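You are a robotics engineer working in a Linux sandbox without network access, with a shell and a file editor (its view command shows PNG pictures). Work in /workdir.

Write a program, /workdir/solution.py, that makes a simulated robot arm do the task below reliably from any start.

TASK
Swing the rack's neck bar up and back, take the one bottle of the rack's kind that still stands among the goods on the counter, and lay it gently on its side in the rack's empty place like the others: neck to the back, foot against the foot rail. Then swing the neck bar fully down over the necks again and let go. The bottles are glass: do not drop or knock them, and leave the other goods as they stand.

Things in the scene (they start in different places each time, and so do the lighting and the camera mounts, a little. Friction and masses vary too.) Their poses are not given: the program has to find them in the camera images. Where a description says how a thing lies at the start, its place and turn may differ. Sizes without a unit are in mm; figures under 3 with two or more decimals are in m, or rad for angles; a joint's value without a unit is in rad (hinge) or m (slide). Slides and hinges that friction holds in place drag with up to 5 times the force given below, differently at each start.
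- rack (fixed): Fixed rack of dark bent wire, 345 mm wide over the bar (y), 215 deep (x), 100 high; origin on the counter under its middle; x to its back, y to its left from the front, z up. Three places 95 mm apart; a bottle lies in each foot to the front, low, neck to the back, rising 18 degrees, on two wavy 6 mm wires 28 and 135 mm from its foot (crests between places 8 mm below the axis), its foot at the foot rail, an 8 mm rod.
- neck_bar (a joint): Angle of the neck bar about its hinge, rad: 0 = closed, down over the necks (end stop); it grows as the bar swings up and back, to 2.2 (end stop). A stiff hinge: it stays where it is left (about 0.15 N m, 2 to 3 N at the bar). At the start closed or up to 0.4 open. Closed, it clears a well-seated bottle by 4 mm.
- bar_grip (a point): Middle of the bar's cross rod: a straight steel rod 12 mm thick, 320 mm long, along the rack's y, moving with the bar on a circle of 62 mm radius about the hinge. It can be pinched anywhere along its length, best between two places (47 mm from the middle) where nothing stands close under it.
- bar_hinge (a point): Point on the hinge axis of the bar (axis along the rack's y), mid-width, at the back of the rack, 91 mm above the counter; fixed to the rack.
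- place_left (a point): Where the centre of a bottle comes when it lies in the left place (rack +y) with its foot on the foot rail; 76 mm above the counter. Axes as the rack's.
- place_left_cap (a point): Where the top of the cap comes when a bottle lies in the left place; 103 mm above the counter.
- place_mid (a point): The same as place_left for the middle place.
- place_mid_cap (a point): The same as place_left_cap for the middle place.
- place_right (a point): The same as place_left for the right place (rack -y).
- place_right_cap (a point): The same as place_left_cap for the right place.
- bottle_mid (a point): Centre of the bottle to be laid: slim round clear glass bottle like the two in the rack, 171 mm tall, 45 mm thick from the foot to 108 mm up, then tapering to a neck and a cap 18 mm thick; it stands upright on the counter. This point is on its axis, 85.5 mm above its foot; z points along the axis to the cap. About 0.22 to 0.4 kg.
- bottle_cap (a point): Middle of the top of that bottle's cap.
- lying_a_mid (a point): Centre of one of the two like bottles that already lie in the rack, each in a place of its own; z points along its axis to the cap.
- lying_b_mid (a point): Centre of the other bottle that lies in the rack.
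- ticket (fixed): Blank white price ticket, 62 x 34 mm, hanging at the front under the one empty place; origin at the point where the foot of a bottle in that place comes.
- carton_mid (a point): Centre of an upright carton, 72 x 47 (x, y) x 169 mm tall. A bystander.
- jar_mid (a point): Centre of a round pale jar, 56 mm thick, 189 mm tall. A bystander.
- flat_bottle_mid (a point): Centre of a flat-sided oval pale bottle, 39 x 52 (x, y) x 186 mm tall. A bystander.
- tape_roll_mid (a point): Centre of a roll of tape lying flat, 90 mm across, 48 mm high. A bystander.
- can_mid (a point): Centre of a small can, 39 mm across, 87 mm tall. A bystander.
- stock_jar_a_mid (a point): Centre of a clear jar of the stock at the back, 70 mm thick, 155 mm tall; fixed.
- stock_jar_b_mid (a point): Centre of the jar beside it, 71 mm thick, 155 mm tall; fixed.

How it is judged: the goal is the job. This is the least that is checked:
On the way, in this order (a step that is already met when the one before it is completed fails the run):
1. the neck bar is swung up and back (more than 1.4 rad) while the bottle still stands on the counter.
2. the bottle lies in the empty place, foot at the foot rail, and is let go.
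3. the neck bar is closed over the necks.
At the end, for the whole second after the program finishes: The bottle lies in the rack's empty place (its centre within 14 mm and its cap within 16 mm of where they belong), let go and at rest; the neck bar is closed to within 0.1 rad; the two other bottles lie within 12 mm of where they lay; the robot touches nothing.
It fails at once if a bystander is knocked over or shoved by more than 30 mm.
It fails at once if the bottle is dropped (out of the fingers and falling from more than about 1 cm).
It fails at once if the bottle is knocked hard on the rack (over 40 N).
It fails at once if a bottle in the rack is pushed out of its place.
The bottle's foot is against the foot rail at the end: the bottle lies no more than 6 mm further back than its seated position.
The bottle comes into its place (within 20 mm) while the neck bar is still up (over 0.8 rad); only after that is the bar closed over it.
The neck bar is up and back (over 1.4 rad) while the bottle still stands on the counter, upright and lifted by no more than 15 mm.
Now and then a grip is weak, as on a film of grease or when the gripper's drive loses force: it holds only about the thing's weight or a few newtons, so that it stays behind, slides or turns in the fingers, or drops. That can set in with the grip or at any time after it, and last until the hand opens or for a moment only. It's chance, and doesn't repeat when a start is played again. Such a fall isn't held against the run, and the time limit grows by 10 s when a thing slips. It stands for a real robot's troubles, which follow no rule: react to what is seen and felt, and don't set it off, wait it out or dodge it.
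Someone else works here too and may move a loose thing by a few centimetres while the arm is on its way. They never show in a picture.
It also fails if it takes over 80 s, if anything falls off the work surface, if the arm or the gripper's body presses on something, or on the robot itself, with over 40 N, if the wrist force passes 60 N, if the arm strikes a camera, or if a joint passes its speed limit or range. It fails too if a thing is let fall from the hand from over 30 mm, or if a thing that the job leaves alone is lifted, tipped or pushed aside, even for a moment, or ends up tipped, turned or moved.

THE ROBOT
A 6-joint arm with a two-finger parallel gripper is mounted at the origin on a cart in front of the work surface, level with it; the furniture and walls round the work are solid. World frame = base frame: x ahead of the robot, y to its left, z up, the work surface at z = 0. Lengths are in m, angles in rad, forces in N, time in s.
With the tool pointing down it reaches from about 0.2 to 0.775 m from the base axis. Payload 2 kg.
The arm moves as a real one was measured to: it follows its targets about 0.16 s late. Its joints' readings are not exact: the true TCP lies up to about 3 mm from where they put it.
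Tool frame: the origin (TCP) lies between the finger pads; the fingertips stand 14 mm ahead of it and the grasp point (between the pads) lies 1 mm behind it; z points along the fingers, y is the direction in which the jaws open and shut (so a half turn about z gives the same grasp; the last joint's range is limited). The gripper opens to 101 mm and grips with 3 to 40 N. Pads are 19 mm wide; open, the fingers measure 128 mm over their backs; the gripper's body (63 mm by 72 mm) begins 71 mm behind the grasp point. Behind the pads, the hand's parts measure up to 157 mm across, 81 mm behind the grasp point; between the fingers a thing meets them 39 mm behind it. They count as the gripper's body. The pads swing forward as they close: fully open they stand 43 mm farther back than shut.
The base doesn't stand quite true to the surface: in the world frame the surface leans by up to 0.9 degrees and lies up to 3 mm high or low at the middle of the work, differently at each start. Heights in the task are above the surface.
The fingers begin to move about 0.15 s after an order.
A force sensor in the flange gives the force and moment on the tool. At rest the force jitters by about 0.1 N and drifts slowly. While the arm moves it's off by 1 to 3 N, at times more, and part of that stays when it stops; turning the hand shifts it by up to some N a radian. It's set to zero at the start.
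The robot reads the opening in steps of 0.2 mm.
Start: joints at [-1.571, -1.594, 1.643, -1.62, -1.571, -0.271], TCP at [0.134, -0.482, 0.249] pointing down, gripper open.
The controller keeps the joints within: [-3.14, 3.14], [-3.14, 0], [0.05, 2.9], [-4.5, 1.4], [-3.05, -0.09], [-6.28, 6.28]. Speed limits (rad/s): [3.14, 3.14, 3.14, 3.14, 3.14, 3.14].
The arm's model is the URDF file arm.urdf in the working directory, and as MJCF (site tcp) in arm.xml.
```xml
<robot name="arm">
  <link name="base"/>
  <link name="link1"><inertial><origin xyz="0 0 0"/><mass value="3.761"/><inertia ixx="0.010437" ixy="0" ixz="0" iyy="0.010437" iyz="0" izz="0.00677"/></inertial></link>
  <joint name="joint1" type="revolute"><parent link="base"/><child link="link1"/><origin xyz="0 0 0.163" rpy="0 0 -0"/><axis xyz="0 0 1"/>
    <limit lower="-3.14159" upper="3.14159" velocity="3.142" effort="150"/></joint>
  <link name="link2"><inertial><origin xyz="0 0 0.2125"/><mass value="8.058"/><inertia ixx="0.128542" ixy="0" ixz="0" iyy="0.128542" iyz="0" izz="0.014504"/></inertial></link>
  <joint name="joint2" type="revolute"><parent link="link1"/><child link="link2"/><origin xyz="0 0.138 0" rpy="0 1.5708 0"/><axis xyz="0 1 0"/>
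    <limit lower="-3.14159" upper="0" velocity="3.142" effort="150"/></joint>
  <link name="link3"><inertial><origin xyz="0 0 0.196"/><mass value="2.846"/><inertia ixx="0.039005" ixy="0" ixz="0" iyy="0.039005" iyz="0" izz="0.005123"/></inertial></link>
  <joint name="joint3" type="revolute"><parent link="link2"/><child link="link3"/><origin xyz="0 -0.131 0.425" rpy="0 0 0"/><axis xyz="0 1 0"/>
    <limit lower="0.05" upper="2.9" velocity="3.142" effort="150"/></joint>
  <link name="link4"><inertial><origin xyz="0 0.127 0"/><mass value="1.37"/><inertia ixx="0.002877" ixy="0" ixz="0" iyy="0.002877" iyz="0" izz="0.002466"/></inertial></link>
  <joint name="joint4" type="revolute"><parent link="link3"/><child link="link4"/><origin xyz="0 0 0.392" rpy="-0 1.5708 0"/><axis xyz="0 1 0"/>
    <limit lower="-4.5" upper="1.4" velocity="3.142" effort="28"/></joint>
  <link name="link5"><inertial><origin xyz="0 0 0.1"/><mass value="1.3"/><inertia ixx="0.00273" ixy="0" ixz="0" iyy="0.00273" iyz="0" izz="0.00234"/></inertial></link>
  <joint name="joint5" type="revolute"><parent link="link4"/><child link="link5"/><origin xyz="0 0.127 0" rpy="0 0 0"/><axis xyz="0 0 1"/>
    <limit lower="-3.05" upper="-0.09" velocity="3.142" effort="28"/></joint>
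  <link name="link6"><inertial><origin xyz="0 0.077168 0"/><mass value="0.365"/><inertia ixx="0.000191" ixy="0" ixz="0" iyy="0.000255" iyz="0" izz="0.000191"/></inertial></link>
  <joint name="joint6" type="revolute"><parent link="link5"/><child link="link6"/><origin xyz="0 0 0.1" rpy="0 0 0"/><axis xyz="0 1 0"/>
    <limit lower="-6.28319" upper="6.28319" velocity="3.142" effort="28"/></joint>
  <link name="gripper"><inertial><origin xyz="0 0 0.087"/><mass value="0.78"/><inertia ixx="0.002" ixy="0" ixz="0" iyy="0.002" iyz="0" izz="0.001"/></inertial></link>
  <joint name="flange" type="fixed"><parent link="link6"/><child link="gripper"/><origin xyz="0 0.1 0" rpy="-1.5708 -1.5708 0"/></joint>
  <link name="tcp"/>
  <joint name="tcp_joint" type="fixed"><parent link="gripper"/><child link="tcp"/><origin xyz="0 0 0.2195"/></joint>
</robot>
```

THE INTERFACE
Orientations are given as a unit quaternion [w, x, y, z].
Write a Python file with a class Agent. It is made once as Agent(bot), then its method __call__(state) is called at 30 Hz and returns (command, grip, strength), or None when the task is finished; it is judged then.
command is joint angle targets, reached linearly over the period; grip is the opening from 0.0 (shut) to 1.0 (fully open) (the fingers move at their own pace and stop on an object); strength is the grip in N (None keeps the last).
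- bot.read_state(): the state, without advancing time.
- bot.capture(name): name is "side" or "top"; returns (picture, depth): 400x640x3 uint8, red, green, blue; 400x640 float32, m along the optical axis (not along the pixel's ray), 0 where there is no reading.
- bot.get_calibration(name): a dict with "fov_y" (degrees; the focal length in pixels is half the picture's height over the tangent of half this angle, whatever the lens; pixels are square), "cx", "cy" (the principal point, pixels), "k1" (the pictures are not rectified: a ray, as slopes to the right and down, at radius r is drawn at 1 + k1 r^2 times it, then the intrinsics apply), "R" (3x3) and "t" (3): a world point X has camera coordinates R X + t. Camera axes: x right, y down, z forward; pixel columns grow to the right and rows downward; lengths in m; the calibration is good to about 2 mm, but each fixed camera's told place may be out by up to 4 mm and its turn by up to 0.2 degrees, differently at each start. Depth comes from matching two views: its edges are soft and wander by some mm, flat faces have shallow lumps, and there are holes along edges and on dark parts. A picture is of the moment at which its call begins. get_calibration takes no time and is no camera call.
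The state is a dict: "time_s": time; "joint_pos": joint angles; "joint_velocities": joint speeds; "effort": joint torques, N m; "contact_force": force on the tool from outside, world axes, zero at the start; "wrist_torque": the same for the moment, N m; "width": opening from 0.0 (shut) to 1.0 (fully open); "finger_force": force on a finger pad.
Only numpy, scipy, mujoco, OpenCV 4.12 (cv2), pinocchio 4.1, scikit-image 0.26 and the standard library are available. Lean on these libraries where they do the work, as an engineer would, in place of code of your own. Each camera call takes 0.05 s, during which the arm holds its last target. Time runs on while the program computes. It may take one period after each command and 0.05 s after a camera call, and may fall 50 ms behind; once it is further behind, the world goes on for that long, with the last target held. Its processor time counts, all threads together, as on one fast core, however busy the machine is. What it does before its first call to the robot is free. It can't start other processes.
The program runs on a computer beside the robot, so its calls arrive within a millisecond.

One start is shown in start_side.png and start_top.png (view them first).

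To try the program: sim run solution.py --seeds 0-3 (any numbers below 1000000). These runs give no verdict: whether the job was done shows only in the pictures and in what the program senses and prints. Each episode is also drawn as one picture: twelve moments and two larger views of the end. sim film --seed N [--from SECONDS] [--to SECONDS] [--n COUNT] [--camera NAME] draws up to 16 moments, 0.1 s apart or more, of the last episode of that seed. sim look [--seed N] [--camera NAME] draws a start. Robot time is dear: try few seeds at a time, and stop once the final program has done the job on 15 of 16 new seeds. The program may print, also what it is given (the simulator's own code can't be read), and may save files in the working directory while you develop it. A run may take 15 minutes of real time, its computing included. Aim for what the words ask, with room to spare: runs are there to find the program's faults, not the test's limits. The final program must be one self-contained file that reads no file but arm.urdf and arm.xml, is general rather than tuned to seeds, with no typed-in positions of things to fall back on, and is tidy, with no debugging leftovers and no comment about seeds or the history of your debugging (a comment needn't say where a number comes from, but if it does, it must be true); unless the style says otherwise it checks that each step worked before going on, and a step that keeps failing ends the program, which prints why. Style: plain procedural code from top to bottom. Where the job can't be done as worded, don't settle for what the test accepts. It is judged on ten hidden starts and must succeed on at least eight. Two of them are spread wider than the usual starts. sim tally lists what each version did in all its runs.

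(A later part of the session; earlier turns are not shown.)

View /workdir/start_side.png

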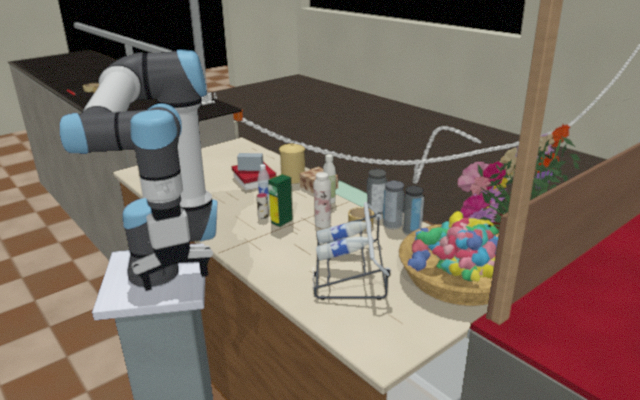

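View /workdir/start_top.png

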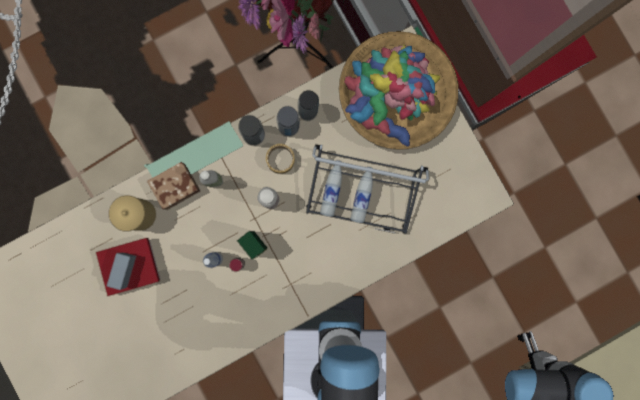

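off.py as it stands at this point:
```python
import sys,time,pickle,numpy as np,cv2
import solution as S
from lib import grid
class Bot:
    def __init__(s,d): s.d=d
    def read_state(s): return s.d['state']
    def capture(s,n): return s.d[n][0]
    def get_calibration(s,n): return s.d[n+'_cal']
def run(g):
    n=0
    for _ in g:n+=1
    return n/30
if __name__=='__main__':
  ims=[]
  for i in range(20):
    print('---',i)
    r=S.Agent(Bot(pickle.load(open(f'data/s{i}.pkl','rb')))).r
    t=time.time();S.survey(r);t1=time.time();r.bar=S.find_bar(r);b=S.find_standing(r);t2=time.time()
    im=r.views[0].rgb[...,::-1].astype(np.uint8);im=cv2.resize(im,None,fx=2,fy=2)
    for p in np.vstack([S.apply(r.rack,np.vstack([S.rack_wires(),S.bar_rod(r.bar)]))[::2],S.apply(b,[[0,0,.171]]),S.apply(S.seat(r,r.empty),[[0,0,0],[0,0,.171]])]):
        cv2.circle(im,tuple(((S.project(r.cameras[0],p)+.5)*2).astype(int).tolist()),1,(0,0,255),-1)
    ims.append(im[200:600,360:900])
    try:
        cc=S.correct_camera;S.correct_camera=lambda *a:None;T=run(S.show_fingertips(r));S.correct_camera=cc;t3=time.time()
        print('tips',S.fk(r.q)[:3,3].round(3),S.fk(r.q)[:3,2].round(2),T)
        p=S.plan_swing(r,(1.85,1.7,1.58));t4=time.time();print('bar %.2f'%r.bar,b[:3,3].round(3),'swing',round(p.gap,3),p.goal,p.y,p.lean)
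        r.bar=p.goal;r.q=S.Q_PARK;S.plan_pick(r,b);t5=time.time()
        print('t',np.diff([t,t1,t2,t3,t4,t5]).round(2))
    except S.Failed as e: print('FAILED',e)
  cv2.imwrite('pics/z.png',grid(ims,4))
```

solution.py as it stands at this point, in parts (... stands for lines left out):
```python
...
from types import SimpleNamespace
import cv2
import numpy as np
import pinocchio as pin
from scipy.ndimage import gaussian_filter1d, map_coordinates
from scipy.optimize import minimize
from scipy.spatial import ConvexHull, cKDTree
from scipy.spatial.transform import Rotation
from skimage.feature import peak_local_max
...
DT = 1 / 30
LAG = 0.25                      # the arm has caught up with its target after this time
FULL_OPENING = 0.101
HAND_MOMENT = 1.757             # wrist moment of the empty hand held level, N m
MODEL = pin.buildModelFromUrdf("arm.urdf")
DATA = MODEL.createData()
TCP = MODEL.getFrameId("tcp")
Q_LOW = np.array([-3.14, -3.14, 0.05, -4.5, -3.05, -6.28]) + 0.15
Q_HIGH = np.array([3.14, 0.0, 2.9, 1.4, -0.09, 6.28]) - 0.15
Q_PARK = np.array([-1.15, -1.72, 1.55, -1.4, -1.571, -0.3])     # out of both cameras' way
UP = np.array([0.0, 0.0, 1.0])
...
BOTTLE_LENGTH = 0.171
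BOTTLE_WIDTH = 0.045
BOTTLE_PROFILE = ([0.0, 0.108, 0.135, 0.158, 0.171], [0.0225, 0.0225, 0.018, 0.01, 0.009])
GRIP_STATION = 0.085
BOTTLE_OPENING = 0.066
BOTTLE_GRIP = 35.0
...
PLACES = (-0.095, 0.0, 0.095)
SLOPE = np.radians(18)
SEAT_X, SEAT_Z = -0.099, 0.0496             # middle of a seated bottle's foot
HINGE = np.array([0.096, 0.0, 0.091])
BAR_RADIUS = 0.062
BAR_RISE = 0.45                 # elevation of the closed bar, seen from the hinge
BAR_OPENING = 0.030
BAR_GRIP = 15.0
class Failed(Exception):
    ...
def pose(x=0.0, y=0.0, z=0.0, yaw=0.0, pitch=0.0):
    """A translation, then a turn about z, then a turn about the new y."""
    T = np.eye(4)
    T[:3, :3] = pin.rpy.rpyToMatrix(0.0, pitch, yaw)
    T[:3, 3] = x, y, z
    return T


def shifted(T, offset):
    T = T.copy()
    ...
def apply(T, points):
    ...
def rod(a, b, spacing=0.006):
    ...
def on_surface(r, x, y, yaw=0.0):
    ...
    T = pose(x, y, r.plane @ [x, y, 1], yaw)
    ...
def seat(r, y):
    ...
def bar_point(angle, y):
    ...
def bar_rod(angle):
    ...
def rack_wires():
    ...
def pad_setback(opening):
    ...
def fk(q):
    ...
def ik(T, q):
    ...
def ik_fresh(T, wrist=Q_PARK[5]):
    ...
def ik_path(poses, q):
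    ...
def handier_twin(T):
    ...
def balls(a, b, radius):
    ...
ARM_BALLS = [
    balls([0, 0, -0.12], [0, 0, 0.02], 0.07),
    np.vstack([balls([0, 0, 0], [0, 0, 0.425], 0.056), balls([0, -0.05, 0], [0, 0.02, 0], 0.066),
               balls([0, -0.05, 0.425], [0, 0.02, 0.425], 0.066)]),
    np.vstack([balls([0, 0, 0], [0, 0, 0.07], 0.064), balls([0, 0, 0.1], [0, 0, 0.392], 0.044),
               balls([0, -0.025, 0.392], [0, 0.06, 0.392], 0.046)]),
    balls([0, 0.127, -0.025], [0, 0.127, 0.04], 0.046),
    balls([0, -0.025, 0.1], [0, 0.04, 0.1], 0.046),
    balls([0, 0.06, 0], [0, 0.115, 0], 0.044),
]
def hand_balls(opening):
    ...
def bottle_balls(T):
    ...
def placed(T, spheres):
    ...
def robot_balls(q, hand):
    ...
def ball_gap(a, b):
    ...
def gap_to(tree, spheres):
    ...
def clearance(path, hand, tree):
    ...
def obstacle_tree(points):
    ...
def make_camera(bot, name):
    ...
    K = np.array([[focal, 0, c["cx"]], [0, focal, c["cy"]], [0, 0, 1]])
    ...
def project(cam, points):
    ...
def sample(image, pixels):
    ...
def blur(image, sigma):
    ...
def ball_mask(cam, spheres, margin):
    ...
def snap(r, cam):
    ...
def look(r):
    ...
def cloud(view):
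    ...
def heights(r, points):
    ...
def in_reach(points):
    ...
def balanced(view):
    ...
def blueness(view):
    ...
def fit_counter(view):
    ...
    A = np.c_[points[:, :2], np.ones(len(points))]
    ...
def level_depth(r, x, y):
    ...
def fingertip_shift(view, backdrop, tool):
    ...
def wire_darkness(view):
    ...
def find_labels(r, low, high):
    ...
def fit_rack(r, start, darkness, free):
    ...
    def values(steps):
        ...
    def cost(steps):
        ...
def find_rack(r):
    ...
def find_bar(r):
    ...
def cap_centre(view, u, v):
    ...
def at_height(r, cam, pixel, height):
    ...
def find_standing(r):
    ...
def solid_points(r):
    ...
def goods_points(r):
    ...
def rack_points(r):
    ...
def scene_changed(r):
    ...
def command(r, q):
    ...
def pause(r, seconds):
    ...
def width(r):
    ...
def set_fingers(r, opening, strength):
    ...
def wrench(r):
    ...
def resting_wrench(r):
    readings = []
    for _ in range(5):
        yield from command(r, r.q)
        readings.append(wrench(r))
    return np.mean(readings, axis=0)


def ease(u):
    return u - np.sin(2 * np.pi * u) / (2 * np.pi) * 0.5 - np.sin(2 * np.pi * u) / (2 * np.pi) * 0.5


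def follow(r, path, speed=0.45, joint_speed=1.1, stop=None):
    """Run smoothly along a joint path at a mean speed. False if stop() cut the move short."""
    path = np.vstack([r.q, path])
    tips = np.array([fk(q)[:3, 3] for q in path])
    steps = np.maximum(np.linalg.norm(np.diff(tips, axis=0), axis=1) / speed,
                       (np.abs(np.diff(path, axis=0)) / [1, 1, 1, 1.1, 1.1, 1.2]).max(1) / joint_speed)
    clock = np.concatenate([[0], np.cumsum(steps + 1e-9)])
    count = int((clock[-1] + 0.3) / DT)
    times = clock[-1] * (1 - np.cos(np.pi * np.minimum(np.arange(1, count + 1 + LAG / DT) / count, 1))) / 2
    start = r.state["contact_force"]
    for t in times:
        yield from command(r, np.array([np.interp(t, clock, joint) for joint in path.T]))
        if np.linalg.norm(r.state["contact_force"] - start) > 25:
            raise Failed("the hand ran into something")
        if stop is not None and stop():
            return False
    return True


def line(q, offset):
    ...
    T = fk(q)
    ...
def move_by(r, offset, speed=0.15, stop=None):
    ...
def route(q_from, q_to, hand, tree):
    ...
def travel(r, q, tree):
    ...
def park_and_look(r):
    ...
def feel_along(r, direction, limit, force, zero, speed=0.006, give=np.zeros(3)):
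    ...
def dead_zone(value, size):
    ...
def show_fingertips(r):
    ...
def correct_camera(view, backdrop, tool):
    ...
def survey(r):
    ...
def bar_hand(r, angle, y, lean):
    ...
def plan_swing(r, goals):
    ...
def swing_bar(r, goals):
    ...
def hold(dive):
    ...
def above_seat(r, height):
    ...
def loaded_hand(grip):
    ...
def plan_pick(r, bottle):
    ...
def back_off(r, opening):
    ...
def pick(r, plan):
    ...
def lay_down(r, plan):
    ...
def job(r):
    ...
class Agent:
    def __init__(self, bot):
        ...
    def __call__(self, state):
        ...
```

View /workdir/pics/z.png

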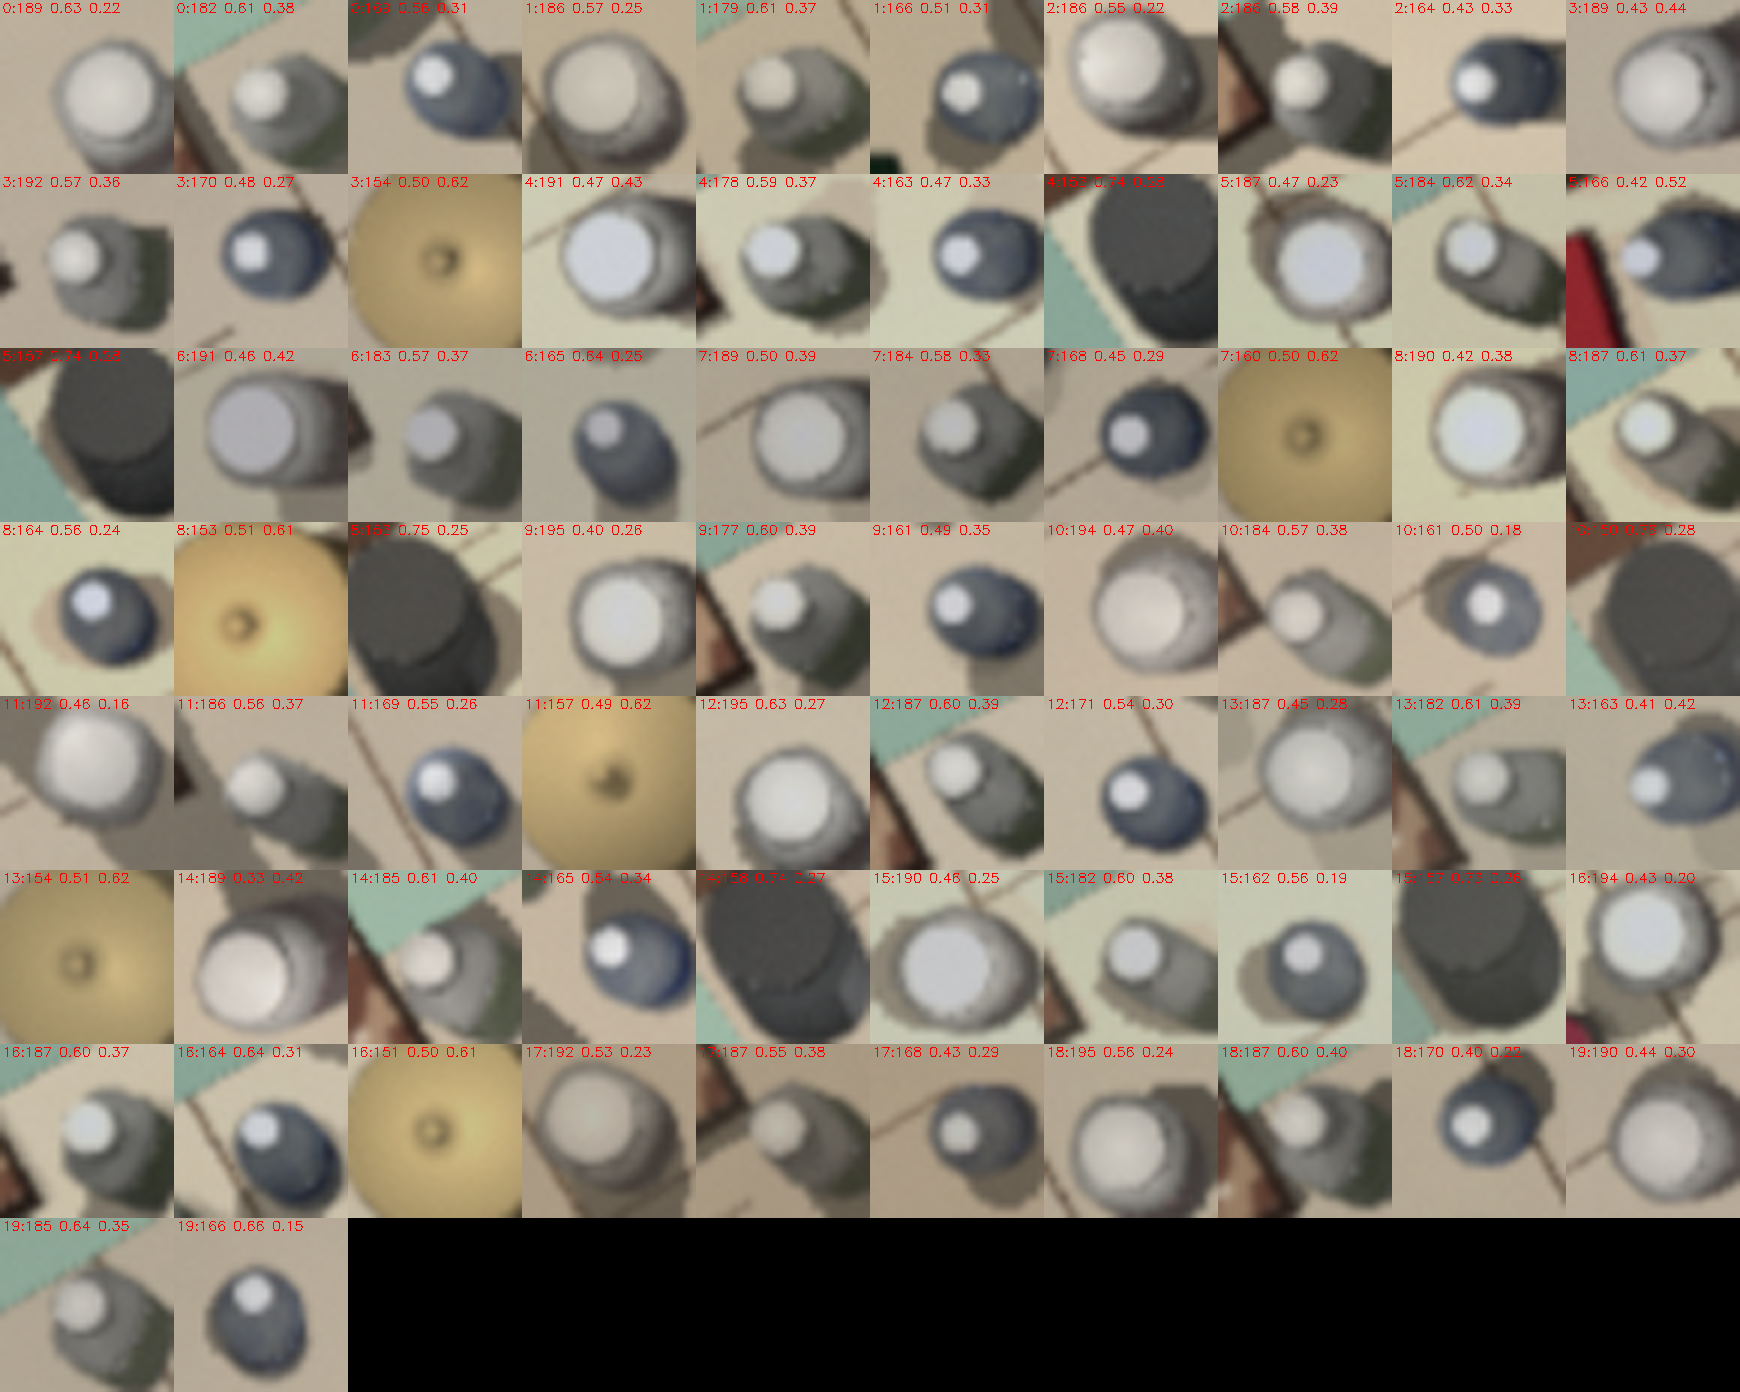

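```bash
cd /workdir; python3 - <<'E'
s=open('solution.py').read()
s=s.replace("rpyToMatrix(0.0, pitch, yaw)","rpyToMatrix(0.0, float(pitch), float(yaw))")
a=s.index("def ease(u)");b=s.index("def follow(");s=s[:a]+s[b:]
open('solution.py','w').write(s)
E
OMP_NUM_THREADS=1 python3 off.py
```

```text
--- 0
rack at (0.480, -0.024, 0.0015), yaw -23.5 deg, empty place at y = +0.095, match 0.30
tips [ 0.325 -0.025  0.08 ] [ 0.53  0.36 -0.77] 1.8333333333333333
bar 0.15 [0.567 0.312 0.005] swing 0.02 1.85 0.0475 0.4
grasp from -0 deg, diving 62 deg, with 25 mm to spare
t [0.1  0.07 0.06 0.04 0.17]
--- 1
rack at (0.594, -0.052, -0.0085), yaw -5.2 deg, empty place at y = -0.095, match 0.26
tips [ 0.4   -0.125  0.08 ] [ 0.53  0.36 -0.77] 1.8
bar 0.15 [ 0.501  0.309 -0.007] swing 0.02 1.85 -0.0475 0.2
grasp from 30 deg, diving 45 deg, with 10 mm to spare
t [0.08 0.06 0.04 0.05 0.16]
--- 2
rack at (0.523, -0.033, 0.0025), yaw -7.9 deg, empty place at y = +0.000, match 0.28
tips [ 0.325 -0.025  0.08 ] [ 0.53  0.36 -0.77] 1.8333333333333333
bar 0.22 [0.436 0.336 0.007] swing 0.02 1.85 -0.0475 0.4
grasp from -10 deg, diving 45 deg, with 25 mm to spare
t [0.07 0.06 0.05 0.04 0.17]
--- 3
rack at (0.583, -0.127, -0.0047), yaw 1.4 deg, empty place at y = +0.000, match 0.35
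tips [ 0.4   -0.175  0.08 ] [ 0.64 -0.   -0.77] 1.6666666666666667
bar 0.22 [ 0.488  0.277 -0.005] swing 0.02 1.85 -0.0475 0.2
grasp from -40 deg, diving 45 deg, with 25 mm to spare
t [0.07 0.06 0.04 0.04 0.17]
--- 4
rack at (0.536, 0.066, 0.0019), yaw 18.1 deg, empty place at y = -0.095, match 0.31
tips [ 0.35 -0.05  0.08] [ 0.53  0.36 -0.77] 1.8
bar 0.36 [0.473 0.327 0.002] swing 0.02 1.85 0.0475 0.4
grasp from 170 deg, diving 62 deg, with 22 mm to spare
t [0.07 0.06 0.04 0.04 0.17]
--- 5
rack at (0.529, -0.075, -0.0021), yaw 5.4 deg, empty place at y = -0.095, match 0.34
tips [ 0.35  -0.075  0.08 ] [ 0.53  0.36 -0.77] 1.7666666666666666
bar 0.15 [0.419 0.521 0.006] swing 0.02 1.85 -0.0475 0.4
grasp from 20 deg, diving 45 deg, with 25 mm to spare
t [0.09 0.06 0.04 0.04 0.18]
--- 6
rack at (0.525, -0.023, 0.0058), yaw 20.0 deg, empty place at y = +0.000, match 0.29
tips [ 0.325 -0.025  0.08 ] [ 0.53  0.36 -0.77] 1.8333333333333333
bar 0.06 [0.645 0.256 0.006] swing 0.02 1.85 -0.0475 0.4
grasp from -30 deg, diving 55 deg, with 25 mm to spare
t [0.07 0.06 0.04 0.04 0.16]
--- 7
rack at (0.536, -0.033, -0.0024), yaw -8.3 deg, empty place at y = +0.000, match 0.31
tips [ 0.375 -0.075  0.08 ] [ 0.53  0.36 -0.77] 1.8
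bar 0.24 [0.457 0.296 0.001] swing 0.02 1.85 -0.0475 0.4
grasp from -30 deg, diving 45 deg, with 22 mm to spare
t [0.07 0.06 0.04 0.04 0.17]
--- 8
rack at (0.557, -0.065, -0.0054), yaw 8.0 deg, empty place at y = +0.000, match 0.28
tips [ 0.375 -0.075  0.08 ] [ 0.53  0.36 -0.77] 1.8
bar 0.24 [ 0.563  0.235 -0.005] swing 0.02 1.7 0.0475 0.4
grasp from 40 deg, diving 45 deg, with 25 mm to spare
t [0.07 0.06 0.04 0.04 0.17]
--- 9
rack at (0.551, -0.034, 0.0012), yaw 15.4 deg, empty place at y = +0.095, match 0.29
tips [ 0.35 -0.05  0.08] [ 0.53  0.36 -0.77] 1.8
bar 0.28 [ 0.491  0.347 -0.   ] swing 0.02 1.85 0.0475 0.4
grasp from -10 deg, diving 45 deg, with 25 mm to spare
t [0.09 0.06 0.04 0.04 0.18]
--- 10
rack at (0.565, -0.079, 0.0026), yaw -21.5 deg, empty place at y = +0.000, match 0.24
tips [ 0.4   -0.075  0.08 ] [ 0.53  0.36 -0.77] 1.8333333333333333
bar -0.02 [0.505 0.18  0.006] swing 0.02 1.85 -0.0475 0.2
grasp from 80 deg, diving 45 deg, with 25 mm to spare
t [0.06 0.06 0.05 0.04 0.16]
--- 11
rack at (0.512, -0.093, 0.0014), yaw -26.5 deg, empty place at y = -0.095, match 0.24
tips [ 0.325 -0.05   0.12 ] [ 0.53  0.36 -0.77] 1.7333333333333334
bar 0.28 [0.55  0.257 0.   ] swing 0.02 1.85 -0.0475 0.4
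grasp from -10 deg, diving 55 deg, with 25 mm to spare
t [0.08 0.06 0.05 0.04 0.19]
--- 12
rack at (0.539, -0.033, -0.0010), yaw 6.7 deg, empty place at y = -0.095, match 0.33
tips [ 0.35  -0.075  0.08 ] [ 0.53  0.36 -0.77] 1.7666666666666666
bar 0.36 [ 0.54   0.302 -0.003] swing 0.02 1.85 -0.0475 0.4
grasp from 40 deg, diving 45 deg, with 25 mm to spare
t [0.08 0.06 0.05 0.04 0.17]
--- 13
rack at (0.541, 0.018, 0.0005), yaw 13.1 deg, empty place at y = -0.095, match 0.28
tips [ 0.35  -0.075  0.08 ] [ 0.53  0.36 -0.77] 1.7666666666666666
bar 0.30 [0.407 0.424 0.003] swing 0.02 1.85 0.0475 0.4
grasp from 10 deg, diving 45 deg, with 25 mm to spare
t [0.08 0.07 0.05 0.04 0.18]
--- 14
rack at (0.560, 0.067, -0.0032), yaw 41.1 deg, empty place at y = +0.000, match 0.34
tips [ 0.4  -0.15  0.08] [ 0.64 -0.   -0.77] 1.7
bar 0.36 [ 0.545  0.336 -0.005] swing 0.02 1.85 0.0475 0.4
grasp from -130 deg, diving 62 deg, with 10 mm to spare
t [0.07 0.06 0.04 0.04 0.16]
--- 15
rack at (0.488, -0.087, -0.0075), yaw 13.5 deg, empty place at y = +0.000, match 0.30
tips [0.3   0.075 0.16 ] [ 0.53 -0.36 -0.77] 2.4
bar 0.03 [ 0.562  0.19  -0.003] swing 0.02 1.85 -0.0475 0.4
grasp from -10 deg, diving 62 deg, with 24 mm to spare
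t [0.07 0.06 0.05 0.04 0.16]
--- 16
rack at (0.510, -0.027, 0.0021), yaw -1.1 deg, empty place at y = -0.095, match 0.33
tips [ 0.35  -0.075  0.08 ] [ 0.53  0.36 -0.77] 1.7666666666666666
bar 0.06 [ 0.643  0.305 -0.   ] swing 0.02 1.85 -0.0475 0.4
grasp from 80 deg, diving 45 deg, with 25 mm to spare
t [0.08 0.07 0.05 0.04 0.17]
--- 17
rack at (0.523, -0.003, -0.0051), yaw 8.1 deg, empty place at y = -0.095, match 0.32
tips [ 0.325 -0.025  0.08 ] [ 0.53  0.36 -0.77] 1.8333333333333333
bar 0.22 [ 0.427  0.292 -0.002] swing 0.02 1.85 -0.0475 0.4
grasp from 10 deg, diving 45 deg, with 25 mm to spare
t [0.08 0.06 0.05 0.04 0.18]
--- 18
rack at (0.529, -0.042, 0.0027), yaw -5.1 deg, empty place at y = -0.095, match 0.31
tips [ 0.375 -0.05   0.08 ] [ 0.53  0.36 -0.77] 1.8333333333333333
bar 0.22 [0.403 0.223 0.002] swing 0.02 1.85 -0.0475 0.4
grasp from -10 deg, diving 45 deg, with 25 mm to spare
t [0.08 0.06 0.05 0.04 0.17]
--- 19
rack at (0.561, -0.091, -0.0061), yaw -13.7 deg, empty place at y = -0.095, match 0.30
tips [ 0.375 -0.1    0.08 ] [ 0.53  0.36 -0.77] 1.7666666666666666
bar 0.10 [ 0.669  0.159 -0.002] swing 0.02 1.7 -0.0475 0.4
grasp from -10 deg, diving 45 deg, with 25 mm to spare
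t [0.08 0.06 0.04 0.04 0.17]
```

View /workdir/pics/z.png

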